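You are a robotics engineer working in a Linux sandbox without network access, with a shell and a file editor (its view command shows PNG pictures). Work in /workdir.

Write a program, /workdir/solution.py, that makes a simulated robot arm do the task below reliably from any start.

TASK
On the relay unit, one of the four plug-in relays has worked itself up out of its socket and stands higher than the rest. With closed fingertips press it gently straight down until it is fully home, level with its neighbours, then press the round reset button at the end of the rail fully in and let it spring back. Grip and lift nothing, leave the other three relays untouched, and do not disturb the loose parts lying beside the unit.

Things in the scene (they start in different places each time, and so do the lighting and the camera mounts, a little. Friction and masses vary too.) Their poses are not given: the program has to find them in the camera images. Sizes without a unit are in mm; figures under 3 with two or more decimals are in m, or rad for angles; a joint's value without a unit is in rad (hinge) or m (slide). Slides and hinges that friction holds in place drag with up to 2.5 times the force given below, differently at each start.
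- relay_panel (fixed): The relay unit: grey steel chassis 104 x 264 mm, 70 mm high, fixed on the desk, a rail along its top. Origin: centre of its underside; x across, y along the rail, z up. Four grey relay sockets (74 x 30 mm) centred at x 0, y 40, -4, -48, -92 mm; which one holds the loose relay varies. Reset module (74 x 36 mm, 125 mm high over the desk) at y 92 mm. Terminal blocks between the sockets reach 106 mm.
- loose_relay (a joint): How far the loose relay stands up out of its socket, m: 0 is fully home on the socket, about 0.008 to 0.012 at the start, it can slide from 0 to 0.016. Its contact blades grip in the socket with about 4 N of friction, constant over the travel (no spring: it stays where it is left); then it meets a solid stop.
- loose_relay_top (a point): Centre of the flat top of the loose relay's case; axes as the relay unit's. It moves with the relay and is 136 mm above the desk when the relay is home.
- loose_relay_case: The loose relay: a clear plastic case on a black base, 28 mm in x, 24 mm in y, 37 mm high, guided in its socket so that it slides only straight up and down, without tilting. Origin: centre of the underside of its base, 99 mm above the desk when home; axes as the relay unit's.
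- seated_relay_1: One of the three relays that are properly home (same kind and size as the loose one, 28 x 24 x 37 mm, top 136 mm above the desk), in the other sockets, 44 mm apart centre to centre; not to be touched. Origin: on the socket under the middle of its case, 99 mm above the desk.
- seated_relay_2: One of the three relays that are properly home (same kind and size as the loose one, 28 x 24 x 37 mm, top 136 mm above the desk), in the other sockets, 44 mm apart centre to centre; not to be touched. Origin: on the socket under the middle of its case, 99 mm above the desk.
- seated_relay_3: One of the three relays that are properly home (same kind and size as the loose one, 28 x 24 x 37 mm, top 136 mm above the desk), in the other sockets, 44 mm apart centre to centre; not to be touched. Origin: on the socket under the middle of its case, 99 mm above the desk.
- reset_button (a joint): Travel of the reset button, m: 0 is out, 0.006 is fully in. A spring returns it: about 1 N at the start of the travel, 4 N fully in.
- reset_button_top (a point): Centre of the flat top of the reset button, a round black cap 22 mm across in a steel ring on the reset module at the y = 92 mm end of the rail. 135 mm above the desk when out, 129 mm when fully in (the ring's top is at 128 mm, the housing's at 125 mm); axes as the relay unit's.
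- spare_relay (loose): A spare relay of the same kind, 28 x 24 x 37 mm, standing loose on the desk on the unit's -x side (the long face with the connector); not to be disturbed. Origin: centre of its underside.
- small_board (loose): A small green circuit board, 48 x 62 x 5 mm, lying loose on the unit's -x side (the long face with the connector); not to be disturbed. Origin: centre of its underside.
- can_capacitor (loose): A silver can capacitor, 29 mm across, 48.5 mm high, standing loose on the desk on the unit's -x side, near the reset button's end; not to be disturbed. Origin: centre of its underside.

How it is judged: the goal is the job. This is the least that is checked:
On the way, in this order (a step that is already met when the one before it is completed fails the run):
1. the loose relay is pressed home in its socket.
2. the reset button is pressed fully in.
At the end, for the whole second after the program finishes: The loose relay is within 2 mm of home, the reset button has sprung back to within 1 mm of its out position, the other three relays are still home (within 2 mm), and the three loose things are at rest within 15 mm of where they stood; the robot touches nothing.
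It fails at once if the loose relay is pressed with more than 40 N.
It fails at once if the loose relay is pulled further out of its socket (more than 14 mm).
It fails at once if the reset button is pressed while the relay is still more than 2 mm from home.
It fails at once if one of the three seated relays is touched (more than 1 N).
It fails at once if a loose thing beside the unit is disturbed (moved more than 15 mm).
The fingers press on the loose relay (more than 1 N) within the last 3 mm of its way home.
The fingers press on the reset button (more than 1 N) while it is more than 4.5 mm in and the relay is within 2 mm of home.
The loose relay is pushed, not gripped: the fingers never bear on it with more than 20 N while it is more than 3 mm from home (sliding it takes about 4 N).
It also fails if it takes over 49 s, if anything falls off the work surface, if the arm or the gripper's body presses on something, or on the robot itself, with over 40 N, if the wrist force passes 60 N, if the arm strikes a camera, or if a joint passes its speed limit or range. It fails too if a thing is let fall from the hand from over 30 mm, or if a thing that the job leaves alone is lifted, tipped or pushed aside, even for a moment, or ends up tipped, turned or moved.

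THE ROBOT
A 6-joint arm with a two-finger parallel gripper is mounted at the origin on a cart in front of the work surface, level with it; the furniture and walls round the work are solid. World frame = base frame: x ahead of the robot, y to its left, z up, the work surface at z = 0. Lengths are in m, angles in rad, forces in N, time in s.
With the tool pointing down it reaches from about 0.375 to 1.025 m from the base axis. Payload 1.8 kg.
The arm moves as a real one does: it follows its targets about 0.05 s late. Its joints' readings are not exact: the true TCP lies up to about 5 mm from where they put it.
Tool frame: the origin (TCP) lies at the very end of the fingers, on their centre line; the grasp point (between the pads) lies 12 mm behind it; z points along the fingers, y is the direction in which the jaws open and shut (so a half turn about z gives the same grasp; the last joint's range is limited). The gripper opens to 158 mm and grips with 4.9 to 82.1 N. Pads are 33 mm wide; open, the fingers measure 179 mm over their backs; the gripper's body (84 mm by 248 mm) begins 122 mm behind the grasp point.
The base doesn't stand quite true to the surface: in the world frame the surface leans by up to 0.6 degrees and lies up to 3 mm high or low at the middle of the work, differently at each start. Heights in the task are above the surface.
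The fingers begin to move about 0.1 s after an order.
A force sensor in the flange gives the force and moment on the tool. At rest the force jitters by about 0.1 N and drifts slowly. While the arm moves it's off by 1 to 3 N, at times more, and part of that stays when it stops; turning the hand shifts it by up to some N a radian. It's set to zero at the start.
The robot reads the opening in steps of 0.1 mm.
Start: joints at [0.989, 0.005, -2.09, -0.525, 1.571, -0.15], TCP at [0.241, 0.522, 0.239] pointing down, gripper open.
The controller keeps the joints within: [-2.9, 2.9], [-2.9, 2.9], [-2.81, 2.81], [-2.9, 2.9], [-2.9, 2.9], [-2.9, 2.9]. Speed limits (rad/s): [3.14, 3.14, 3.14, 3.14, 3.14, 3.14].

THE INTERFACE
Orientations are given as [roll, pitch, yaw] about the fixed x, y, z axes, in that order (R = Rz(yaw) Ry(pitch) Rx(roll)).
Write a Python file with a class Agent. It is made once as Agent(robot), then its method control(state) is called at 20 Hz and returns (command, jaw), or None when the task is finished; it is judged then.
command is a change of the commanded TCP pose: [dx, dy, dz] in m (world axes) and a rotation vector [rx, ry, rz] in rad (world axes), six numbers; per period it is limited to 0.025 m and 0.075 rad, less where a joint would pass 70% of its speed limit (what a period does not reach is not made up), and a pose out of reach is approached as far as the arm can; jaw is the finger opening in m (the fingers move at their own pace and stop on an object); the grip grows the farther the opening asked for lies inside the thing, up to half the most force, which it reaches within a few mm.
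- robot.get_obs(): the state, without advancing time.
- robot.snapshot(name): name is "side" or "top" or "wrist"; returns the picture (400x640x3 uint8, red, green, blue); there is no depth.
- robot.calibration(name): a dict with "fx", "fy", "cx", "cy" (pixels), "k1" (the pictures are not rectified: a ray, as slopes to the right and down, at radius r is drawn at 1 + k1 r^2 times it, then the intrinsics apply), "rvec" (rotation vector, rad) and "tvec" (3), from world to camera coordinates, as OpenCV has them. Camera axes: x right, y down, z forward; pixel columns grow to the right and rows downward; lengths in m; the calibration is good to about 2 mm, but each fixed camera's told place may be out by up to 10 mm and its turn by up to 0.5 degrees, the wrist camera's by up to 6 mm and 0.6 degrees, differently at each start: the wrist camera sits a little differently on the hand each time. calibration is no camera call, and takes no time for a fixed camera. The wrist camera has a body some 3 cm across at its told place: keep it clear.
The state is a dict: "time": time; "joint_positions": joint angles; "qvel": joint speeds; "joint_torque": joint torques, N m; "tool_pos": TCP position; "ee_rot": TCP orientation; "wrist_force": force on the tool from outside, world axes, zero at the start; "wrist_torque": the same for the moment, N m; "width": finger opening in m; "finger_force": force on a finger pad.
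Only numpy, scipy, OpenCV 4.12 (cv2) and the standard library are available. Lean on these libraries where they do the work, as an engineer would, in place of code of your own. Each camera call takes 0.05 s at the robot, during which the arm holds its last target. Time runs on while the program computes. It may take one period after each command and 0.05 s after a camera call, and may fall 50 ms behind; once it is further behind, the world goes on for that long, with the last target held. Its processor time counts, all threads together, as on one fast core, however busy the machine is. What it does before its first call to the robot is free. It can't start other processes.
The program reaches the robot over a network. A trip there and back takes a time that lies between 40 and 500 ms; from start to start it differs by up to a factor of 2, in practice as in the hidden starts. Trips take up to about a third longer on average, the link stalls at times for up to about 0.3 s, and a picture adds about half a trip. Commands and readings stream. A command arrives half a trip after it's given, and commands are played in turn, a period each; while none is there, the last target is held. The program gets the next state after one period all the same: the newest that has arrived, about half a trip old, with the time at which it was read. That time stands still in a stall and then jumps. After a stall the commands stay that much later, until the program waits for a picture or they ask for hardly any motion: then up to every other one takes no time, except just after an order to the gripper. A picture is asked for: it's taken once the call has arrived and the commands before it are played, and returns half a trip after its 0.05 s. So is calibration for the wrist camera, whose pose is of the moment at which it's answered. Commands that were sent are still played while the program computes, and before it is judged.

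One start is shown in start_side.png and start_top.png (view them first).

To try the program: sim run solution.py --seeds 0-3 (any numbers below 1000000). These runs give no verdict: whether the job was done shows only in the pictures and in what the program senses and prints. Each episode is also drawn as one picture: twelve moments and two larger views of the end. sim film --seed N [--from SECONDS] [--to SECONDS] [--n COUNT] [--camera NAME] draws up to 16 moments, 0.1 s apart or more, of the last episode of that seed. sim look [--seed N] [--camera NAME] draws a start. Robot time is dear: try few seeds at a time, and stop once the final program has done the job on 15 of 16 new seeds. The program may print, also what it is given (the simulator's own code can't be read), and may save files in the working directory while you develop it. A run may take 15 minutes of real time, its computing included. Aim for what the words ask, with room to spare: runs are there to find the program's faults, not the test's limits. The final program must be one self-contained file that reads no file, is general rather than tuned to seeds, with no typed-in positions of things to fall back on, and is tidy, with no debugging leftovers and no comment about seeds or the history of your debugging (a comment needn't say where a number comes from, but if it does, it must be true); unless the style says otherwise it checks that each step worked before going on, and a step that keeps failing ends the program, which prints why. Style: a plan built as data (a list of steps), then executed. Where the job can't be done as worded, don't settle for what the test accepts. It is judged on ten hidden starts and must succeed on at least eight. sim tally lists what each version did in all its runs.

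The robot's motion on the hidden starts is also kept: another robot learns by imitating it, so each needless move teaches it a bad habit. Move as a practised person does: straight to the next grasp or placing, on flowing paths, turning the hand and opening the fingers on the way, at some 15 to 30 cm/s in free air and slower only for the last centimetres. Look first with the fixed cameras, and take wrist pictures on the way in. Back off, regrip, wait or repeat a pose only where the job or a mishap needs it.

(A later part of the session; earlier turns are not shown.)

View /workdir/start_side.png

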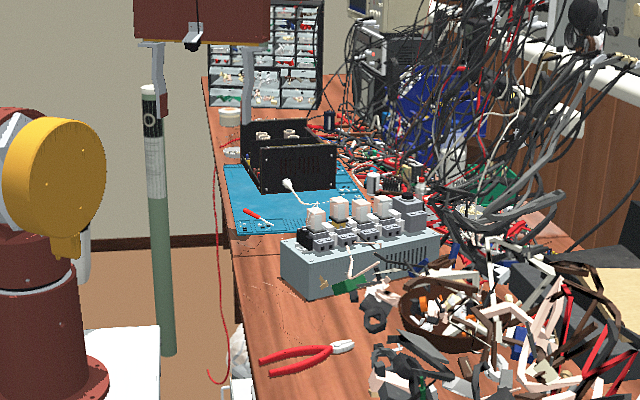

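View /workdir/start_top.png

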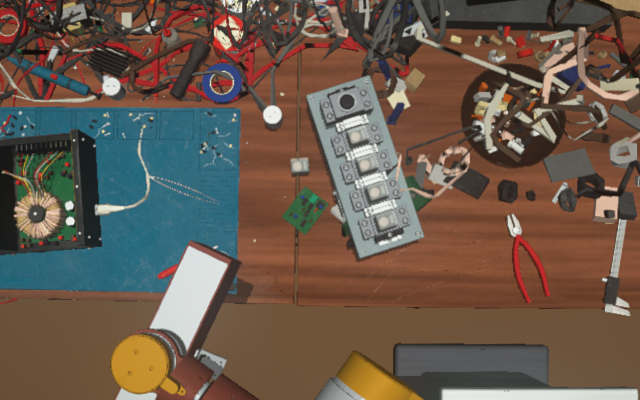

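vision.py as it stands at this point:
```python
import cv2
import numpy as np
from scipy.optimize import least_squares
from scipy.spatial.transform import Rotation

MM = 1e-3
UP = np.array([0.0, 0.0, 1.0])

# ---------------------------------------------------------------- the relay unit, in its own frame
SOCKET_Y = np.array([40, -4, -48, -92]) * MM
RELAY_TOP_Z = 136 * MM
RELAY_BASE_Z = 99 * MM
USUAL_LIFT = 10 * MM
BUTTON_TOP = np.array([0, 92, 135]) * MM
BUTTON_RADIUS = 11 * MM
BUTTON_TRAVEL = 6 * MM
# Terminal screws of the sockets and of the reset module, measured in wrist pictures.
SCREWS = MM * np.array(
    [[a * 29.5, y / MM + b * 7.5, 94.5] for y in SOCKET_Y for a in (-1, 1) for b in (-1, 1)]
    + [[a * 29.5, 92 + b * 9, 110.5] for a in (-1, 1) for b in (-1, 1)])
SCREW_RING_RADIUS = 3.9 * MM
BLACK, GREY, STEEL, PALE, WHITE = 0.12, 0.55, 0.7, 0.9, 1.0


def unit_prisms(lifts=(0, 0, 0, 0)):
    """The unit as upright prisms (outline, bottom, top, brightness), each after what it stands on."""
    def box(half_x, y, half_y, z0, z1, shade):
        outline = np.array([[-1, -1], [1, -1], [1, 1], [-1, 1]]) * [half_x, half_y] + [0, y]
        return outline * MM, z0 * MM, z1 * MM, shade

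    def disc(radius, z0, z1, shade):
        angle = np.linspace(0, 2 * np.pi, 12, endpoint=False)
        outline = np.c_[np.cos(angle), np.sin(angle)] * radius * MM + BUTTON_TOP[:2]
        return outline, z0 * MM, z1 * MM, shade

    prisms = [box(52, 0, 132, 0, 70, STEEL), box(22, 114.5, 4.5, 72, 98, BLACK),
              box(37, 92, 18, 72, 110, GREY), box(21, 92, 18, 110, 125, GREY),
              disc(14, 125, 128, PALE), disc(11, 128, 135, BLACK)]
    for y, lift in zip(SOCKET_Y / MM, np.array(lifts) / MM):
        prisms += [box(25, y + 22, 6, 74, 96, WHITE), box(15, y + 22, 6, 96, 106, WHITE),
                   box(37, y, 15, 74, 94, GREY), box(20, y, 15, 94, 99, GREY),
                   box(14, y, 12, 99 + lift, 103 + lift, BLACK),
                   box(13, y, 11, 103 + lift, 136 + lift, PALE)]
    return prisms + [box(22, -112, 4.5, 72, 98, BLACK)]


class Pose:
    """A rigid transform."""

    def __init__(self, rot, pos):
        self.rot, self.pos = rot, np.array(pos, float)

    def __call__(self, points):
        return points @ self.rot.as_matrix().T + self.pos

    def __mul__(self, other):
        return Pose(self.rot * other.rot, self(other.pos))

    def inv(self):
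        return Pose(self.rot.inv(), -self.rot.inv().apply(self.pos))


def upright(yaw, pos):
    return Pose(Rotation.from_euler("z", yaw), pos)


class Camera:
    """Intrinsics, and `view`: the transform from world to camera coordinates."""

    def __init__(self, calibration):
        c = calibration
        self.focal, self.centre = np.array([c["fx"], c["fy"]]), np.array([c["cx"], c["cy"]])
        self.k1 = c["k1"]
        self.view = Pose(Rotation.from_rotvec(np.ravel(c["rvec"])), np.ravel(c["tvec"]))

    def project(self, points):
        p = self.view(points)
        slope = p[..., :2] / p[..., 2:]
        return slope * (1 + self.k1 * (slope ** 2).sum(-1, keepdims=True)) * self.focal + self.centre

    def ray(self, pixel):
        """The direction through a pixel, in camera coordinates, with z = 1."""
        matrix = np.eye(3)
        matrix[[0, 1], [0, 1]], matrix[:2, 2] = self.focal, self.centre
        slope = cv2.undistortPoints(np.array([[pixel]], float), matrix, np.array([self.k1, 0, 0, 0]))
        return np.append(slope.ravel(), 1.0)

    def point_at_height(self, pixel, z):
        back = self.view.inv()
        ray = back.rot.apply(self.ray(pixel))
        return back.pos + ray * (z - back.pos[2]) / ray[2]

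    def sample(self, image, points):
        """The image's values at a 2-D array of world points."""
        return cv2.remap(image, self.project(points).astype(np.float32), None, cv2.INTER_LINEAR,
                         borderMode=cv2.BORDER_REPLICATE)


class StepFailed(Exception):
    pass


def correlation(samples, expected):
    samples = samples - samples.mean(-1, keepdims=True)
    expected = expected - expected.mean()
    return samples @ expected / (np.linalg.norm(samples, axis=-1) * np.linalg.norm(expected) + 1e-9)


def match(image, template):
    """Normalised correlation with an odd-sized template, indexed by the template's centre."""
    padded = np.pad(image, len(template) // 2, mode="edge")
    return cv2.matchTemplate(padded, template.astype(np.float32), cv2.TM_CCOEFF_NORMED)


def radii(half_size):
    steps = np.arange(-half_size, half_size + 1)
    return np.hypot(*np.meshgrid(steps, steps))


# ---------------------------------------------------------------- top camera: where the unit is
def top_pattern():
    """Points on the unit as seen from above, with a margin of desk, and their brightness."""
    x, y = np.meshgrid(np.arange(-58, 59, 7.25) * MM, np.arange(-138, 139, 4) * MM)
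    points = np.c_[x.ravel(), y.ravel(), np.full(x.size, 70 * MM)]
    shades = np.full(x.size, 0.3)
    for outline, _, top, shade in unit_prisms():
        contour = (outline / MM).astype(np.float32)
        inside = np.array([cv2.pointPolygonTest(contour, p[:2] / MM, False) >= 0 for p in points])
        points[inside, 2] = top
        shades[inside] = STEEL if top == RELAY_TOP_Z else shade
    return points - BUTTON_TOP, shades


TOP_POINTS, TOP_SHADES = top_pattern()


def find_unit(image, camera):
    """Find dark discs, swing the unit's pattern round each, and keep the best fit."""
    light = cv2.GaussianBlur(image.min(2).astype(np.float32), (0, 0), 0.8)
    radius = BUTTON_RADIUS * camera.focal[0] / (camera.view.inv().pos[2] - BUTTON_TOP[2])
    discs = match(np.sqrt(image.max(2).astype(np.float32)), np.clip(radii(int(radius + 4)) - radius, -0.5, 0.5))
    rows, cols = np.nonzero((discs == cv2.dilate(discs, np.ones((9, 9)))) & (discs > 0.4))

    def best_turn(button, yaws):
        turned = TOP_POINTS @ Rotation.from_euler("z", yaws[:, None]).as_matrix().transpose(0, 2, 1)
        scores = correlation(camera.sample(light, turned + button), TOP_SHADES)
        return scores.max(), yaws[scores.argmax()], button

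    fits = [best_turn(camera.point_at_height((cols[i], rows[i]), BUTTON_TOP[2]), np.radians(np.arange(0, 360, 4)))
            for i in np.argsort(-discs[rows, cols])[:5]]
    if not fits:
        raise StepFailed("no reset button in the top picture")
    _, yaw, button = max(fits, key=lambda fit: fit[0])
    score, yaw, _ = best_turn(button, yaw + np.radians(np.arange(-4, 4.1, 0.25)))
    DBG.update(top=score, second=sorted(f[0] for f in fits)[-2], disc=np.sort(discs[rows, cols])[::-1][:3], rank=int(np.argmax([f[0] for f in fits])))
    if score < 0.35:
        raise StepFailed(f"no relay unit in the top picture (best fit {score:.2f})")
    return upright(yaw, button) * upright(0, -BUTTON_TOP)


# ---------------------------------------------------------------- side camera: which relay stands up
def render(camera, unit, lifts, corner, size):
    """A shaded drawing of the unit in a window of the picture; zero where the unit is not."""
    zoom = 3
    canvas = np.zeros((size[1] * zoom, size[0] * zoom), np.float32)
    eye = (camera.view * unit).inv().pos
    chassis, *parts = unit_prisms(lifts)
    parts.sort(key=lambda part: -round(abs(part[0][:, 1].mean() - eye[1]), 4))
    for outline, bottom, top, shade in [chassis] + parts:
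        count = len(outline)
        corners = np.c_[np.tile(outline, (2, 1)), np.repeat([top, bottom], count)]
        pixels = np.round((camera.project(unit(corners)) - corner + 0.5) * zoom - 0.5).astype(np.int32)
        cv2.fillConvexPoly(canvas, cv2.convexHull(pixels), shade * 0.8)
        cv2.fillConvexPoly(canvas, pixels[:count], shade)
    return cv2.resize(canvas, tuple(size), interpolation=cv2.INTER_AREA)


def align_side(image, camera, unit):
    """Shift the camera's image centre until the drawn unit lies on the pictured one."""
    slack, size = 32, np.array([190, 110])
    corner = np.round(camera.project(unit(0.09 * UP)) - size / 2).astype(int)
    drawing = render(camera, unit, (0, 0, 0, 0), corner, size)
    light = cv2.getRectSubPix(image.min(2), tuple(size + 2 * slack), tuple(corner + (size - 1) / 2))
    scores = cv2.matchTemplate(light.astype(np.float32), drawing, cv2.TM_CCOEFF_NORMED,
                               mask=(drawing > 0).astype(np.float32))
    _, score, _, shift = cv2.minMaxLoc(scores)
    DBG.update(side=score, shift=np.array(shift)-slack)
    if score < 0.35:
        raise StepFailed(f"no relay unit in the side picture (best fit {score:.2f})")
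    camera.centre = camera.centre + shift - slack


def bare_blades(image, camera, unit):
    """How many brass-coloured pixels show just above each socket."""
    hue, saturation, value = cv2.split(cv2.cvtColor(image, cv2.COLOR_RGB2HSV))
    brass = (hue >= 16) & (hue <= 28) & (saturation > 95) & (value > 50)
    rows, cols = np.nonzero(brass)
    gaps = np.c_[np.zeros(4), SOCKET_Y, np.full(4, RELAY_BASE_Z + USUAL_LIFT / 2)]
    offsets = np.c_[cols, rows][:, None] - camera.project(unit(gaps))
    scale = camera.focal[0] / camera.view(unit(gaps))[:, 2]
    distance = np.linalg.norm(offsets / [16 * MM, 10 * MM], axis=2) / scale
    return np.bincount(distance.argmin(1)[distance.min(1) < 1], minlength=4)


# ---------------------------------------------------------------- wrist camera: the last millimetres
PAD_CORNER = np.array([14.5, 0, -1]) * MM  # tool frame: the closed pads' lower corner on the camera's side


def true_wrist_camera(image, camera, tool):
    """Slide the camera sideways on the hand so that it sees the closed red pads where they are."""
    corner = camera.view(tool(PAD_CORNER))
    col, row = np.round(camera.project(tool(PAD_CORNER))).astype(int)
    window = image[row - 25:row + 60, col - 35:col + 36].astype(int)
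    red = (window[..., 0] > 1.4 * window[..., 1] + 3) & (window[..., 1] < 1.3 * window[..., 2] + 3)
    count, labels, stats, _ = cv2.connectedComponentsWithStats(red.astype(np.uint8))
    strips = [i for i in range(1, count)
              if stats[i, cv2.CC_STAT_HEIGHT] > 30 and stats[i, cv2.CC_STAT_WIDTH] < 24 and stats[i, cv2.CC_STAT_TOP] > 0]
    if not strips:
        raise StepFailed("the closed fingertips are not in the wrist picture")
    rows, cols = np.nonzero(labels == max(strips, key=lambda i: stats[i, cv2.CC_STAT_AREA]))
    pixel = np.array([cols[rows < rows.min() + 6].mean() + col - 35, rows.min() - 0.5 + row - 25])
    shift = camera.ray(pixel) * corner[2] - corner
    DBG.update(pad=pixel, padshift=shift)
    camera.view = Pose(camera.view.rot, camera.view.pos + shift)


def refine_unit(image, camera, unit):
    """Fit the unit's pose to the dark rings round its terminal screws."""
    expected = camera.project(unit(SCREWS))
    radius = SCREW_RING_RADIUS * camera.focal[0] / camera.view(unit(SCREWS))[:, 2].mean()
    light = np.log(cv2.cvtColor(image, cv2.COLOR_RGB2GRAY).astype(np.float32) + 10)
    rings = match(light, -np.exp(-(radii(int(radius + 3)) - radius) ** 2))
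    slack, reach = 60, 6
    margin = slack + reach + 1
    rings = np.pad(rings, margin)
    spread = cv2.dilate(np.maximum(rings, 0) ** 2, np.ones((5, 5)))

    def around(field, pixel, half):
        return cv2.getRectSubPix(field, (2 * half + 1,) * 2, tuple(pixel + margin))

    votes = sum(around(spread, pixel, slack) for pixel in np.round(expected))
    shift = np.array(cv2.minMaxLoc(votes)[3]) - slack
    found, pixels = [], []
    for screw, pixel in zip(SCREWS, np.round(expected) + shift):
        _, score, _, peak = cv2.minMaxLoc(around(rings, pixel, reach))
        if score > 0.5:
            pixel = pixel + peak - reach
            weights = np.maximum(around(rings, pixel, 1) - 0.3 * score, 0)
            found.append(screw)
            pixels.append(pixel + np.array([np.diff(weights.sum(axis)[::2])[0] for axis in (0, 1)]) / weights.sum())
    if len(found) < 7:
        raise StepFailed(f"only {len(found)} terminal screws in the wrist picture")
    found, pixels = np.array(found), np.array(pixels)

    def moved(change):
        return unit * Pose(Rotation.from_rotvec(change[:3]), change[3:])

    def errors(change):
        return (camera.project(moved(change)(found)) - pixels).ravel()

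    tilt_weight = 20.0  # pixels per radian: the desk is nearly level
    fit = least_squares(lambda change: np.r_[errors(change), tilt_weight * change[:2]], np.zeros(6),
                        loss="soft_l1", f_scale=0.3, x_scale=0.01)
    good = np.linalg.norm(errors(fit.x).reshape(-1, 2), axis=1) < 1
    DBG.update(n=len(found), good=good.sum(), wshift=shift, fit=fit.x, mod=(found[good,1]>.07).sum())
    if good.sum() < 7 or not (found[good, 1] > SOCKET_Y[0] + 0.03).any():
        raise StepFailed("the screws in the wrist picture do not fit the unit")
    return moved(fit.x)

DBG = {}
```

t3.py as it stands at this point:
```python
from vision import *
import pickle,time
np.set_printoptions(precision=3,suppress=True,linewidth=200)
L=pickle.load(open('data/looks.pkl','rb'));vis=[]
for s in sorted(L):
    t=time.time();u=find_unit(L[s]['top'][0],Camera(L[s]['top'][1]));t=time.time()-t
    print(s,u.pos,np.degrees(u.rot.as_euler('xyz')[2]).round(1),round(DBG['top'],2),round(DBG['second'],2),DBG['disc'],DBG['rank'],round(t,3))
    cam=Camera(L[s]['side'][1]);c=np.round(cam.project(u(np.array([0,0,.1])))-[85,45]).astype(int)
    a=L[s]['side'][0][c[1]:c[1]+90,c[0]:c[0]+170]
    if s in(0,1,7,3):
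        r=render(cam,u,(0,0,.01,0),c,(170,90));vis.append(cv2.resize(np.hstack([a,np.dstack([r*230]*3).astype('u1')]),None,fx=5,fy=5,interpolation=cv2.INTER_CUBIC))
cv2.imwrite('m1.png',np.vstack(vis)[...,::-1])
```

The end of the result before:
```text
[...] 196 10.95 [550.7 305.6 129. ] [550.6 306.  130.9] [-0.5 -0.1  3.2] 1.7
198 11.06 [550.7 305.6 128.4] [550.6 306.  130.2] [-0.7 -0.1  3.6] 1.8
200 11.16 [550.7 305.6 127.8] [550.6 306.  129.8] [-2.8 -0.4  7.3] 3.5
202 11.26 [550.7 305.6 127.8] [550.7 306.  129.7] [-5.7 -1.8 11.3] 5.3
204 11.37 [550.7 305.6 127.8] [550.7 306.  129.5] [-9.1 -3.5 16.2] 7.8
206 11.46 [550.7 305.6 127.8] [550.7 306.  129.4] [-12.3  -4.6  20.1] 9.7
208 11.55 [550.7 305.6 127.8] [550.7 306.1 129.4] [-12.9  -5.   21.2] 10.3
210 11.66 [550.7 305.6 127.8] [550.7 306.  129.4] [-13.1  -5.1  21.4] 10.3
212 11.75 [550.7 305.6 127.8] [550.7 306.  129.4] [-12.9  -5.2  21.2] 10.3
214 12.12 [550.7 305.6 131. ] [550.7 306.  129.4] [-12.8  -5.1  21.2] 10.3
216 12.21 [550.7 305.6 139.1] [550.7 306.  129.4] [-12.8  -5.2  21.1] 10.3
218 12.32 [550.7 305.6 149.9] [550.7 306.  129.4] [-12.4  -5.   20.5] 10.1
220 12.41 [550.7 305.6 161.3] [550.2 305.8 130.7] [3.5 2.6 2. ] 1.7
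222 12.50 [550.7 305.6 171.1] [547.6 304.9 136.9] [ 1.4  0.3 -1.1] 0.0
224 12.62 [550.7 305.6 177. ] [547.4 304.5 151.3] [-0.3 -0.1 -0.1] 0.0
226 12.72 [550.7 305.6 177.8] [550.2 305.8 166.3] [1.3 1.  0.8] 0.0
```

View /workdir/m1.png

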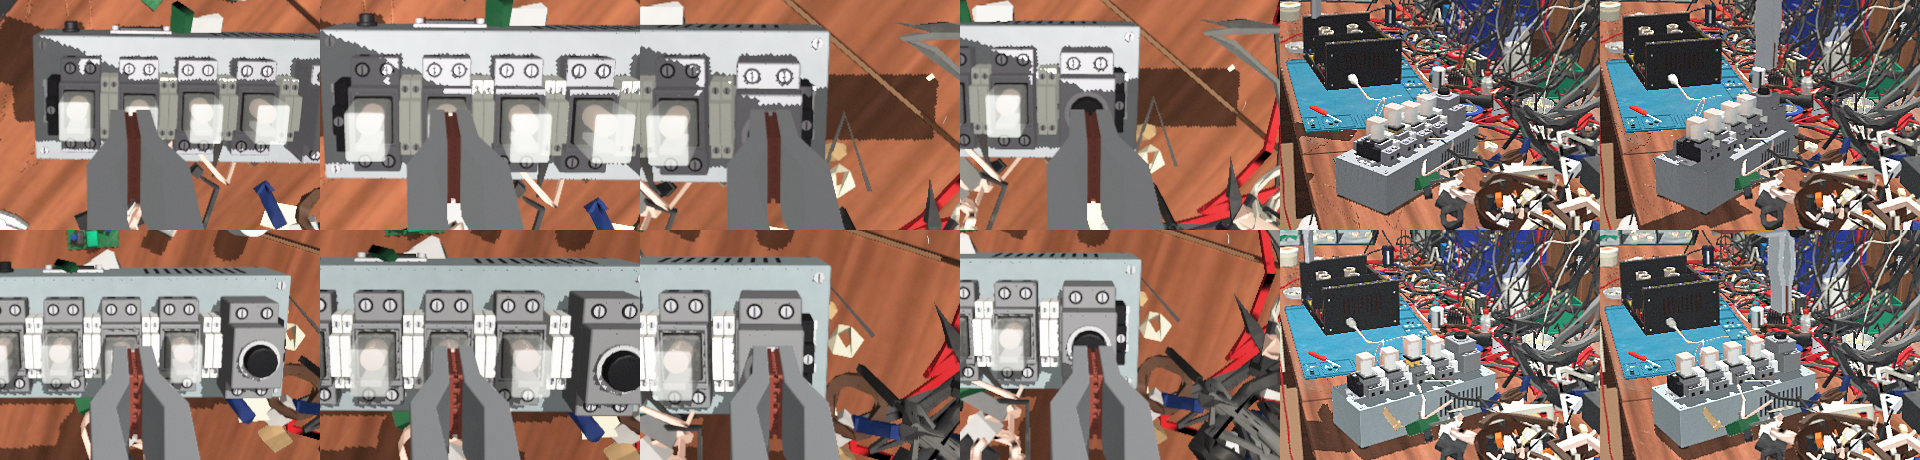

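```bash
cd /workdir; cat > solution.py <<'E'
"""Press the raised relay home with closed fingertips, then press the reset button.

The top camera finds the relay unit, the side camera tells which relay stands up (its brass
blades show), and one wrist picture on the way in places the unit relative to the fingertips.
Both presses end on feeling the solid stop. The job itself is the list PLAN near the end.
"""
from dataclasses import dataclass

import cv2
import numpy as np
from scipy.interpolate import BPoly, CubicHermiteSpline
from scipy.optimize import least_squares
from scipy.spatial.transform import Rotation

cv2.setNumThreads(1)

MM = 1e-3
UP = np.array([0.0, 0.0, 1.0])

# ---------------------------------------------------------------- the robot
PERIOD = 0.05
START_TCP = np.array([0.241, 0.522, 0.239])  # the start as specified; at rest the arm sags below it
CLOSED = 0.0
PAD_CORNER = np.array([14.5, 0, -1]) * MM  # tool frame: the closed pads' end, on the camera's side
STIFFNESS = 15 / MM  # N/m, measured by pressing down on a solid stop
MEAN_SPEED, MEAN_TURN_RATE, ACCELERATION = 0.19, 0.85, 0.7  # in free air
PRESS_SPEED, CREEP_SPEED, RELEASE_SPEED = 15 * MM, 0.6 * MM, 25 * MM

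# ---------------------------------------------------------------- the relay unit, in its own frame
SOCKET_Y = np.array([40, -4, -48, -92]) * MM
RELAY_BASE_Z, RELAY_TOP_Z = 99 * MM, 136 * MM
BUTTON_TOP = np.array([0, 92, 135]) * MM
BUTTON_RADIUS, BUTTON_TRAVEL = 11 * MM, 6 * MM
# Terminal screws of the sockets and of the reset module, measured in wrist pictures.
SCREWS = MM * np.array(
    [[a * 29.5, y / MM + b * 7.5, 94.5] for y in SOCKET_Y for a in (-1, 1) for b in (-1, 1)]
    + [[a * 29.5, 92 + b * 9, 110.5] for a in (-1, 1) for b in (-1, 1)])
SCREW_RING_RADIUS = 3.9 * MM
BLACK, DESK, GREY, STEEL, PALE, WHITE = 0.12, 0.3, 0.55, 0.7, 0.9, 1.0


def unit_prisms():
    """The unit as upright prisms (outline, bottom, top, brightness), each after what it stands on."""
    def box(half_x, y, half_y, bottom, top, shade):
        outline = np.array([[-1, -1], [1, -1], [1, 1], [-1, 1]]) * [half_x, half_y] + [0, y]
        return outline * MM, bottom * MM, top * MM, shade

    def disc(radius, bottom, top, shade):
        angle = np.linspace(0, 2 * np.pi, 12, endpoint=False)
        outline = np.c_[np.cos(angle), np.sin(angle)] * radius * MM + BUTTON_TOP[:2]
        return outline, bottom * MM, top * MM, shade

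    prisms = [box(52, 0, 132, 0, 70, STEEL),  # chassis
              box(22, 114.5, 4.5, 72, 98, BLACK), box(22, -112, 4.5, 72, 98, BLACK),  # end stops
              box(37, 92, 18, 72, 110, GREY), box(21, 92, 18, 110, 125, GREY),  # reset module
              disc(14, 125, 128, PALE), disc(11, 128, 135, BLACK)]  # ring and cap
    for y in SOCKET_Y / MM:
        prisms += [box(25, y + 22, 6, 74, 96, WHITE), box(15, y + 22, 6, 96, 106, WHITE),  # terminals
                   box(37, y, 15, 74, 94, GREY), box(20, y, 15, 94, 99, GREY),  # socket
                   box(14, y, 12, 99, 103, BLACK), box(13, y, 11, 103, 136, PALE)]  # relay
    return prisms


class StepFailed(Exception):
    """A step's check did not pass; the message says why."""


# ---------------------------------------------------------------- geometry
class Pose:
    """A rigid transform; calling it transforms points."""

    def __init__(self, rot, pos):
        self.rot, self.pos = rot, np.array(pos, float)

    def __call__(self, points):
        return points @ self.rot.as_matrix().T + self.pos

    def __mul__(self, other):
        return Pose(self.rot * other.rot, self(other.pos))

    def inv(self):
        return Pose(self.rot.inv(), -self.rot.inv().apply(self.pos))

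    def yaw(self):
        return self.rot.as_euler("xyz")[2]


def pointing_down(yaw):
    return Rotation.from_euler("xyz", [np.pi, 0, yaw])


class Camera:
    """Intrinsics, and `view`: the transform from world to camera coordinates."""

    def __init__(self, calibration):
        self.focal = np.array([calibration["fx"], calibration["fy"]])
        self.centre = np.array([calibration["cx"], calibration["cy"]])
        self.k1 = calibration["k1"]
        self.view = Pose(Rotation.from_rotvec(np.ravel(calibration["rvec"])), np.ravel(calibration["tvec"]))

    def project(self, points):
        seen = self.view(points)
        slope = seen[..., :2] / seen[..., 2:]
        return slope * (1 + self.k1 * (slope ** 2).sum(-1, keepdims=True)) * self.focal + self.centre

    def scale(self, points):
        """Pixels per metre at world points."""
        return self.focal[0] / self.view(points)[..., 2]

    def ray(self, pixel):
        """The direction through a pixel, in camera coordinates, with z = 1."""
        drawn = (np.array([[pixel]], float) - self.centre) / self.focal
        return np.append(cv2.undistortPoints(drawn, np.eye(3), np.array([self.k1, 0, 0, 0])), 1.0)

    def point_at_height(self, pixel, z):
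        back = self.view.inv()
        ray = back.rot.apply(self.ray(pixel))
        return back.pos + ray * (z - back.pos[2]) / ray[2]


def radii(half_size):
    """Each pixel's distance from the middle of a square template."""
    steps = np.arange(-half_size, half_size + 1)
    return np.hypot(*np.meshgrid(steps, steps))


def match(image, template):
    """Normalised correlation with a square template, indexed by the template's middle."""
    padded = np.pad(image, len(template) // 2, mode="edge")
    return cv2.matchTemplate(padded, template.astype(np.float32), cv2.TM_CCOEFF_NORMED)


# ---------------------------------------------------------------- top camera: where the unit is
def top_pattern():
    """Points on and just round the unit, relative to the button, and their normalised brightness."""
    x, y = np.meshgrid(np.arange(-58, 59, 7.25) * MM, np.arange(-138, 139, 4) * MM)
    points = np.c_[x.ravel(), y.ravel(), np.full(x.size, 70 * MM)]
    shades = np.full(x.size, DESK)
    for outline, _, top, shade in unit_prisms():
        contour = (outline / MM).astype(np.float32)
        inside = np.array([cv2.pointPolygonTest(contour, p[:2] / MM, False) >= 0 for p in points])
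        points[inside, 2] = top
        shades[inside] = STEEL if top == RELAY_TOP_Z else shade  # clear cases look darker from above
    shades -= shades.mean()
    return points - BUTTON_TOP, shades / np.linalg.norm(shades)


TOP_POINTS, TOP_SHADES = top_pattern()


def find_unit(image, camera):
    """Swing the unit's pattern round each dark disc that could be the button; keep the best fit."""
    light = cv2.GaussianBlur(image.min(2).astype(np.float32), (0, 0), 0.8)
    radius = BUTTON_RADIUS * camera.scale(camera.point_at_height(camera.centre, BUTTON_TOP[2]))
    disc = np.clip(radii(int(radius + 4)) - radius, -0.5, 0.5)
    discs = match(np.sqrt(image.max(2).astype(np.float32)), disc)
    rows, cols = np.nonzero((discs == cv2.dilate(discs, np.ones((9, 9)))) & (discs > 0.4))

    def best_turn(button, degrees):
        turns = Rotation.from_euler("z", degrees[:, None], degrees=True).as_matrix()
        pixels = camera.project(TOP_POINTS @ turns.transpose(0, 2, 1) + button).astype(np.float32)
        seen = cv2.remap(light, pixels, None, cv2.INTER_LINEAR, borderMode=cv2.BORDER_REPLICATE)
        scores = seen @ TOP_SHADES / (seen.std(1) * np.sqrt(len(TOP_SHADES)) + 1e-6)
        return scores.max(), degrees[scores.argmax()], button

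    fits = []
    for i in np.argsort(-discs[rows, cols])[:10]:
        button = camera.point_at_height((cols[i], rows[i]), BUTTON_TOP[2])
        _, yaw, _ = best_turn(button, np.arange(0, 360, 4))
        fits.append(best_turn(button, yaw + np.arange(-4, 4.1, 0.25)))
        if fits[-1][0] > 0.55:
            break
    score, yaw, button = max(fits, key=lambda fit: fit[0], default=(0, 0, None))
    if score < 0.35:
        raise StepFailed(f"no relay unit in the top picture (best fit {score:.2f})")
    turn = Rotation.from_euler("z", yaw, degrees=True)
    return Pose(turn, button - turn.apply(BUTTON_TOP))


# ---------------------------------------------------------------- side camera: which relay stands up
def draw_unit(camera, unit, corner, size):
    """A shaded drawing of the unit in a window of the picture; zero where the unit is not."""
    zoom = 3
    canvas = np.zeros(size[::-1] * zoom, np.float32)
    eye = (camera.view * unit).inv().pos
    chassis, *parts = unit_prisms()
    parts.sort(key=lambda part: -round(abs(part[0][:, 1].mean() - eye[1]), 4))  # far ones first
    for outline, bottom, top, shade in [chassis] + parts:
        corners = np.c_[np.tile(outline, (2, 1)), np.repeat([top, bottom], len(outline))]
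        pixels = np.round((camera.project(unit(corners)) - corner + 0.5) * zoom - 0.5).astype(np.int32)
        cv2.fillConvexPoly(canvas, cv2.convexHull(pixels), shade * 0.8)
        cv2.fillConvexPoly(canvas, pixels[:len(outline)], shade)
    return cv2.resize(canvas, tuple(size), interpolation=cv2.INTER_AREA)


def picture_shift(image, camera, unit):
    """How many pixels from its calculated place the unit appears, owing to calibration errors."""
    slack, size = 32, np.array([190, 110])
    corner = np.round(camera.project(unit(90 * MM * UP)) - size / 2)
    drawing = draw_unit(camera, unit, corner, size)
    light = cv2.getRectSubPix(image.min(2), tuple(size + 2 * slack), tuple(corner + (size - 1) / 2))
    scores = cv2.matchTemplate(light.astype(np.float32), drawing, cv2.TM_CCOEFF_NORMED,
                               mask=(drawing > 0).astype(np.float32))
    _, score, _, place = cv2.minMaxLoc(scores)
    if score < 0.3:
        raise StepFailed(f"no relay unit in the side picture (best fit {score:.2f})")
    return np.array(place) - slack


def brass_counts(image, camera, unit):
    """How many brass-coloured pixels show just above each socket."""
    brass = cv2.inRange(cv2.cvtColor(image, cv2.COLOR_RGB2HSV), (16, 75, 50), (28, 255, 255))
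    rows, cols = np.nonzero(brass)
    gaps = unit(np.array([[0, y, RELAY_BASE_Z + 5 * MM] for y in SOCKET_Y]))
    offsets = np.c_[cols, rows][:, None] - camera.project(gaps) - picture_shift(image, camera, unit)
    distance = np.linalg.norm(offsets / [16 * MM, 10 * MM], axis=2) / camera.scale(gaps)
    return np.bincount(distance.argmin(1)[distance.min(1) < 1], minlength=len(SOCKET_Y))


def find_loose_socket(image, camera, unit):
    counts = brass_counts(image, camera, unit)
    second, first = np.sort(counts)[-2:]
    if first < 3 * max(second, 1):
        raise StepFailed(f"no single relay shows its blades (brass pixels: {counts})")
    return counts.argmax()


# ---------------------------------------------------------------- wrist camera: the last millimetres
def align_with_pads(image, camera, tool):
    """Slide the camera on the hand so that it sees the end of the closed red pads where it is."""
    left, top = np.round(camera.project(tool(PAD_CORNER))).astype(int) - [35, 28]
    r, g, b = cv2.split(image[top:top + 90, left:left + 71].astype(np.float32) + 1)
    redness = (r - g - np.abs(g - b)) / (r + g)
    red = redness > 0.5 * np.quantile(redness, 0.95)
    _, labels, stats, _ = cv2.connectedComponentsWithStats(red.astype(np.uint8))
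    strips = [(area, label) for label, (_, y, width, height, area) in enumerate(stats)
              if y > 0 and width < 24 and height > 30]
    if not strips:
        raise StepFailed("the closed fingertips are not in the wrist picture")
    rows, cols = np.nonzero(labels == max(strips)[1])
    pixel = left + cols[rows < rows.min() + 6].mean(), top + rows.min() - 0.5
    corner = camera.view(tool(PAD_CORNER))
    camera.view = Pose(camera.view.rot, camera.view.pos + camera.ray(pixel) * corner[2] - corner)


def find_screws(image, camera, unit):
    """The terminal screws whose dark rings can be seen, and their pixels."""
    slack, reach = 55, 6
    expected = np.round(camera.project(unit(SCREWS)))
    radius = SCREW_RING_RADIUS * camera.scale(unit(SCREWS)).mean()
    light = np.log(cv2.cvtColor(image, cv2.COLOR_RGB2GRAY).astype(np.float32) + 10)
    rings = np.pad(match(light, -np.exp(-(radii(int(radius + 3)) - radius) ** 2)), 1)

    def around(field, pixel, half_size):
        return cv2.getRectSubPix(field, (2 * half_size + 1,) * 2, tuple(pixel + 1))

    spread = cv2.dilate(np.maximum(rings, 0) ** 2, np.ones((5, 5)))
    votes = sum(around(spread, pixel, slack) for pixel in expected)
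    screws, pixels = [], []
    for screw, pixel in zip(SCREWS, expected + cv2.minMaxLoc(votes)[3] - slack):
        _, score, _, peak = cv2.minMaxLoc(around(rings, pixel, reach))
        if score > 0.5:
            pixel = pixel + peak - reach
            blob = cv2.moments(np.maximum(around(rings, pixel, 1) - 0.3 * score, 0))
            screws.append(screw)
            pixels.append(pixel - 1 + np.array([blob["m10"], blob["m01"]]) / blob["m00"])
    return np.array(screws), np.array(pixels)


def refine_unit(image, camera, unit):
    """Fit the unit's pose to its terminal screws."""
    enough = 6
    screws, pixels = find_screws(image, camera, unit)
    if len(screws) < enough:
        raise StepFailed(f"only {len(screws)} terminal screws in the wrist picture")

    def moved(change):
        return unit * Pose(Rotation.from_rotvec(change[:3]), change[3:])

    def errors(change):
        return camera.project(moved(change)(screws)) - pixels

    tilt_weight = 20.0  # pixels per radian: the desk is nearly level
    fit = least_squares(lambda change: np.r_[errors(change).ravel(), tilt_weight * change[:2]],
                        np.zeros(6), loss="soft_l1", f_scale=0.3, x_scale=0.01)
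    fitting = screws[np.linalg.norm(errors(fit.x), axis=1) < 1]
    # A match that is out by one socket spans three sockets (103 mm) at most.
    if len(fitting) < enough or np.ptp(fitting[:, 1]) < 110 * MM:
        raise StepFailed("the screws in the wrist picture do not fit the unit")
    return moved(fit.x)


# ---------------------------------------------------------------- the arm
class Arm:
    """The newest state, the commanded pose, and generators of commands that move it."""

    def __init__(self, robot):
        self.state = robot.get_obs()
        self.target = Pose(pointing_down(self.state["ee_rot"][2]), START_TCP)
        self.force_zero = 0.0

    def tool(self):
        return Pose(Rotation.from_euler("xyz", self.state["ee_rot"]), self.state["tool_pos"])

    def height(self):
        return self.state["tool_pos"][2]

    def load(self):
        return self.state["wrist_force"][2] - self.force_zero

    def touching(self):
        return self.state["finger_force"] > 0.25 or self.load() > 3.5

    def command(self, pos, rot):
        change = np.r_[pos - self.target.pos, (rot * self.target.rot.inv()).as_rotvec()]
        self.target = Pose(rot, pos)
        return change

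    def rise(self, speed):
        return self.command(self.target.pos + speed * PERIOD * UP, self.target.rot)

    def sweep(self, points, rot, start_speed=0.0, end_speed=0.0):
        """Follow the Bezier curve from the present target over `points`, turning on the way."""
        curve = BPoly(np.array([self.target.pos, *points])[:, None], [0, 1])
        length = np.linalg.norm(np.diff(curve(np.linspace(0, 1, 30)), axis=0), axis=1).sum()
        start, turn = self.target.rot, (rot * self.target.rot.inv()).as_rotvec()
        duration = max(length / MEAN_SPEED, np.linalg.norm(turn) / MEAN_TURN_RATE,
                       np.sqrt(6 * length / ACCELERATION))
        count = int(np.ceil(duration / PERIOD))
        rates = np.array([start_speed, end_speed]) * count * PERIOD / np.linalg.norm(curve([0, 1], 1), axis=1)
        for s in CubicHermiteSpline([0, 1], [0, 1], rates)(np.arange(1, count + 1) / count):
            yield self.command(curve(s), Rotation.from_rotvec(s * turn) * start)

    def lift_clear(self, start_speed=0.0):
        yield from self.sweep([self.target.pos + 35 * MM * UP], self.target.rot, start_speed)


class Job:
    """What the steps share: the robot, and what is known of the scene so far."""

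    def __init__(self, robot):
        self.robot = robot
        self.arm = Arm(robot)
        self.wrist_camera = Camera(robot.calibration("wrist"))
        self.wrist_mount = self.wrist_camera.view * self.fresh_tool()
        self.unit = None
        self.stops = {"button": BUTTON_TOP - BUTTON_TRAVEL * UP}  # unit frame: each top, fully pressed
        self.free_height = {}  # the lowest the fingertips have been over each thing without touching it

    def fresh_tool(self):
        self.arm.state = self.robot.get_obs()
        return self.arm.tool()

    def stop_of(self, thing):
        return self.unit(self.stops[thing])

    def hand_rotation(self):
        """Pointing down with the jaws along the rail, where the fingertips are slimmest."""
        yaw = self.arm.target.yaw()
        return pointing_down(yaw + (self.unit.yaw() - yaw + np.pi / 2) % np.pi - np.pi / 2)


# ---------------------------------------------------------------- the steps
@dataclass
class Step:
    """`run(job)` returns the step's commands, one a period, and raises StepFailed if a check fails."""
    name: str
    attempts = 1


class Survey(Step):
    attempts = 3

    def run(self, job):
        robot = job.robot
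        job.unit = find_unit(robot.snapshot("top"), Camera(robot.calibration("top")))
        socket = find_loose_socket(robot.snapshot("side"), Camera(robot.calibration("side")), job.unit)
        job.stops["relay"] = np.array([0, SOCKET_Y[socket], RELAY_TOP_Z])
        return ()


@dataclass
class Hover(Step):
    thing: str
    height: float  # over the thing's stop
    short_by: float  # towards the wrist camera's side

    def run(self, job):
        hand = job.hand_rotation()
        point = job.stop_of(self.thing) + hand.apply([self.short_by, 0, -self.height])
        return job.arm.sweep([point], hand)


class WristLook(Step):
    attempts = 3

    def run(self, job):
        image = job.robot.snapshot("wrist")
        tool, camera = job.fresh_tool(), job.wrist_camera
        if np.linalg.norm(tool.pos - job.arm.target.pos) > 6 * MM:
            raise StepFailed("the arm has not arrived over the relay")
        camera.view = job.wrist_mount * tool.inv()
        align_with_pads(image, camera, tool)
        job.unit = refine_unit(image, camera, job.unit)
        job.arm.force_zero = job.arm.state["wrist_force"][2]
        return ()


@dataclass
class Approach(Step):
    """Curve in to a point over a thing, arriving straight down at the pressing speed."""
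    thing: str
    height: float  # over the thing's stop
    arch_in: float  # the curve's control points lie this far over its end
    arch_out: float = 0.0  # and over its start

    def run(self, job):
        end = job.stop_of(self.thing) + self.height * UP
        points = [end + self.arch_in * UP] * 2 + [end]
        if self.arch_out:
            points.insert(0, job.arm.target.pos + self.arch_out * UP)
        job.free_height[self.thing] = end[2]
        return job.arm.sweep(points, job.hand_rotation(), end_speed=PRESS_SPEED)


@dataclass
class Press(Step):
    """Push straight down until the force rises above what it takes to move the thing.

    The arm is stiff and its readings come late, so beyond the thing's sure travel the target
    leads the last reading by only LEAD: that bounds the force on the stop whatever the delay.
    """
    thing: str
    sure_travel: float  # the thing gives way at least this far
    tolerance: float  # of the stop's expected height
    attempts = 2
    LEAD, EASING_TIME = 1.2 * MM, 0.15
    FORCE_RISE, FORCE_CAP = 4.0, 15.0

    def run(self, job):
        arm, expected = job.arm, job.stop_of(self.thing)[2]
        loads, read_at = [], None
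        while not self.at_stop(loads):
            if arm.target.pos[2] < expected - self.tolerance - 2 * MM:
                raise StepFailed("no solid stop where one should be")
            fresh, read_at = arm.state["time"] != read_at, arm.state["time"]
            if not arm.touching():
                job.free_height[self.thing] = min(job.free_height[self.thing], arm.height())
                loads.clear()
            elif fresh:
                loads.append(arm.load())
            floor = min(job.free_height[self.thing] - self.sure_travel,
                        arm.height() - max(arm.load(), 0) / STIFFNESS - self.LEAD)
            speed = (arm.target.pos[2] - floor) / self.EASING_TIME
            if not self.at_stop(loads):
                yield arm.rise(-np.clip(speed, CREEP_SPEED if fresh else 0, PRESS_SPEED))
        travel, surprise = job.free_height[self.thing] - arm.height(), arm.height() - expected
        if travel < self.sure_travel - 0.5 * MM or abs(surprise) > self.tolerance:
            raise StepFailed(f"it stopped after {travel / MM:.1f} mm, {surprise / MM:+.1f} mm from its stop")
        job.unit = Pose(job.unit.rot, job.unit.pos + surprise * UP)

    def at_stop(self, loads):
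        if len(loads) < 2:
            return False
        moving = np.median(loads) if len(loads) >= 8 else np.inf
        return min(loads[-2:]) > min(moving + self.FORCE_RISE, self.FORCE_CAP)


@dataclass
class Release(Step):
    """Rise off a sprung thing, feeling that it follows the fingertips out, and lift clear."""
    thing: str

    def run(self, job):
        arm, out = job.arm, job.free_height[self.thing]

        def commands():
            while arm.target.pos[2] < out:
                yield arm.rise(RELEASE_SPEED)
            yield from arm.lift_clear(RELEASE_SPEED)

        followed = True
        for command in commands():
            followed &= arm.touching() or arm.height() > out - 2.5 * MM
            yield command
        if not followed:
            raise StepFailed("it did not follow the fingertips out")


PLAN = [
    Survey("find the unit and its loose relay"),
    Hover("move over the relay, closing the fingers", "relay", height=58 * MM, short_by=15 * MM),
    WristLook("place the unit relative to the fingertips"),
    Approach("come down to the relay", "relay", height=22 * MM, arch_in=12 * MM),
    Press("press the relay home", "relay", sure_travel=7 * MM, tolerance=10 * MM),
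    Approach("cross to the button", "button", height=15 * MM, arch_in=25 * MM, arch_out=45 * MM),
    Press("press the button fully in", "button", sure_travel=5 * MM, tolerance=3.5 * MM),
    Release("let the button spring back", "button"),
]


def execute(plan, job):
    """Run the steps in turn; one that keeps failing ends the job with the fingertips clear."""
    for step in plan:
        for attempt in range(1, step.attempts + 1):
            try:
                yield from step.run(job)
                break
            except StepFailed as failure:
                print(f"'{step.name}' failed (attempt {attempt} of {step.attempts}): {failure}")
        else:
            print("Giving up.")
            if isinstance(step, Press):
                yield from job.arm.lift_clear()
            return
    print("The relay is home and the reset button has been pressed and released.")


class Agent:
    def __init__(self, robot):
        self.job = Job(robot)
        self.commands = execute(PLAN, self.job)

    def control(self, state):
        self.job.arm.state = state
        command = next(self.commands, None)
        return None if command is None else (command, CLOSED)
E
cat > devtail.py <<'E'

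_Agent=Agent
class _Rec:
    def __init__(s,r): s.r=r; s.pics=[]
    def __getattr__(s,k): return getattr(s.r,k)
    def snapshot(s,n):
        im=s.r.snapshot(n); s.pics.append((n,im)); return im
class Agent(_Agent):
    def __init__(s,robot):
        s.rec=_Rec(robot); super().__init__(s.rec); s.log=[]
    def control(s,state):
        out=super().control(state); j=s.job
        s.log.append((state,j.arm.target.pos.copy(),j.unit.pos.copy() if j.unit else None))
        if out is None:
            import pickle,time
            im=s.rec.r.snapshot('side'); cal=s.rec.r.calibration('side')
            print('brass before/after',brass_counts(s.rec.pics[1][1],Camera(cal),j.unit),brass_counts(im,Camera(cal),j.unit))
            pickle.dump(dict(log=s.log,pics=s.rec.pics,end=im,cal=cal,free=j.free_height,stops=j.stops,unit=(j.unit.rot.as_rotvec(),j.unit.pos),zero=j.arm.force_zero),open('/workdir/data/s_%d.pkl'%(time.time()*1000),'wb'))
        return out
E
cat > t6.py <<'E'
from solution import *
import pickle,time
L=pickle.load(open('data/looks.pkl','rb'));r=[]
for s in sorted(L):
    t=time.process_time();u=find_unit(L[s]['top'][0],Camera(L[s]['top'][1]));t=time.process_time()-t
    c=brass_counts(L[s]['side'][0],Camera(L[s]['side'][1]),u);r.append((int(c.argmax()),*map(int,np.sort(c)[-2:]),round(t,2)))
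print(r)
E
python3 t6.py; cat solution.py devtail.py > dev.py; sim run dev.py --seeds 1-3
cat > t7.py <<'E'
import pickle,glob,numpy as np,cv2,sys
fs=sorted(glob.glob('data/s_*'))[-int(sys.argv[1]):];rows=[]
for f in fs:
    d=pickle.load(open(f,'rb'));L=d['log'];t=np.array([l[0]['time'] for l in L]);P=np.array([l[0]['tool_pos'] for l in L])*1e3;T=np.array([l[1] for l in L])*1e3
    F=np.array([l[0]['wrist_force'] for l in L]);ff=np.array([l[0]['finger_force'] for l in L]);U=np.array([l[2] for l in L])*1e3
    c=ff>0;seg=np.split(np.nonzero(c)[0],np.nonzero(np.diff(np.nonzero(c)[0])>1)[0]+1)
    print(f[-10:-4],'y',d['stops']['relay'][1],'T %.1f'%t[-1],'dz',np.round(np.diff(U[:,2])[np.diff(U[:,2])!=0],1),' | '.join('stroke %.1f dur %.1f slide %.1f peak %.1f ff %.1f xyerr %.1f'%(P[s[0]-1,2]-P[s,2].min(),t[s[-1]]-t[s[0]],np.median(F[s,2])-d['zero'],F[s,2].max()-d['zero'],ff[s].max(),np.linalg.norm((P-T)[s[0],:2])) for s in seg))
    im=np.full((300,1200,3),255,'u1');x=np.arange(len(t))*5
    for z in range(0,300,50):cv2.line(im,(0,z),(1200,z),(225,225,225))
    v=np.r_[0,np.linalg.norm(np.diff(T,axis=0),axis=1)*20]
    for y,col in((300-(T[:,2]-120)*4,(255,0,0)),(300-(P[:,2]-120)*4,(0,150,0)),(280-(F[:,2]-d['zero'])*10,(0,0,255)),(299-v*.8,(0,0,0))):cv2.polylines(im,[np.c_[x,y].astype('i4')],False,col,1,cv2.LINE_AA)
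    rows.append(np.hstack([im,d['pics'][-1][1][40:340]  [...,::-1]]))
cv2.imwrite('m1.png',np.vstack(rows[:6]))
E
python3 t7.py 3
```

View /workdir/m1.png

```text
[(2, 0, 58, 0.05), (3, 0, 36, 0.04), (1, 0, 67, 0.04), (2, 0, 30, 0.04), (1, 0, 52, 0.04), (0, 0, 42, 0.04), (1, 0, 34, 0.04), (3, 0, 42, 0.04), (0, 0, 19, 0.04), (3, 0, 45, 0.04), (2, 0, 52, 0.04), (2, 0, 50, 0.04), (2, 0, 59, 0.04), (1, 0, 24, 0.04), (2, 0, 21, 0.04), (0, 0, 47, 0.04), (3, 0, 45, 0.05), (2, 0, 58, 0.05), (1, 0, 54, 0.04), (1, 0, 15, 0.05), (2, 0, 40, 0.07), (2, 0, 49, 0.05), (0, 0, 13, 0.05), (2, 0, 59, 0.05), (1, 0, 39, 0.06), (0, 0, 50, 0.23), (3, 0, 45, 0.05), (2, 0, 35, 0.05), (3, 0, 63, 0.04), (0, 0, 45, 0.04), (1, 0, 25, 0.04), (0, 0, 38, 0.04), (0, 0, 32, 0.04), (0, 0, 53, 0.04), (1, 0, 50, 0.04), (2, 0, 17, 0.04), (1, 0, 33, 0.04), (3, 0, 56, 0.04), (0, 0, 26, 0.04), (0, 0, 36, 0.04)]
seed 1: ran (12.27 s)
  peaks (forces smoothed over 0.04 s; joint_speed as a share of its limit): {'wrist_N': 41.71, 'joint_speed': 0.51}
  printed:
    The relay is home and the reset button has been pressed and released.
    brass before/after [ 0  0  0 42] [0 0 0 0]
seed 2: ran (11.32 s)
  peaks (forces smoothed over 0.04 s; joint_speed as a share of its limit): {'wrist_N': 27.81, 'joint_speed': 0.37}
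  printed:
    The relay is home and the reset button has been pressed and released.
    brass before/after [ 0 67  0  0] [0 0 0 0]
seed 3: ran (11.65 s)
  peaks (forces smoothed over 0.04 s; joint_speed as a share of its limit): {'wrist_N': 30.15, 'joint_speed': 0.49}
  printed:
    The relay is home and the reset button has been pressed and released.
    brass before/after [ 0  0 30  0] [0 0 0 0]
seed 1 drawn, picture: /workdir/pics/film_11_1.png
seed 2 drawn, picture: /workdir/pics/film_11_2.png
seed 3 drawn, picture: /workdir/pics/film_11_3.png
3 run
772275 y -0.048 T 9.9 dz [ 1.5 -2.3 -0.9] stroke 10.3 dur 1.6 slide 5.6 peak 25.7 ff 12.6 xyerr 0.4 | stroke 6.7 dur 1.5 slide 3.6 peak 16.5 ff 8.0 xyerr 0.6
773937 y -0.004 T 9.6 dz [-2.3  2.9 -0.7] stroke 12.8 dur 2.4 slide 9.7 peak 24.3 ff 11.2 xyerr 0.2 | stroke 7.1 dur 1.5 slide 4.7 peak 18.7 ff 8.8 xyerr 0.4
776437 y -0.092 T 10.6 dz [ 2.7 -0.7 -1. ] stroke 10.4 dur 1.8 slide 9.0 peak 33.9 ff 16.8 xyerr 0.1 | stroke 6.9 dur 1.7 slide 3.3 peak 17.3 ff 8.7 xyerr 0.5
```

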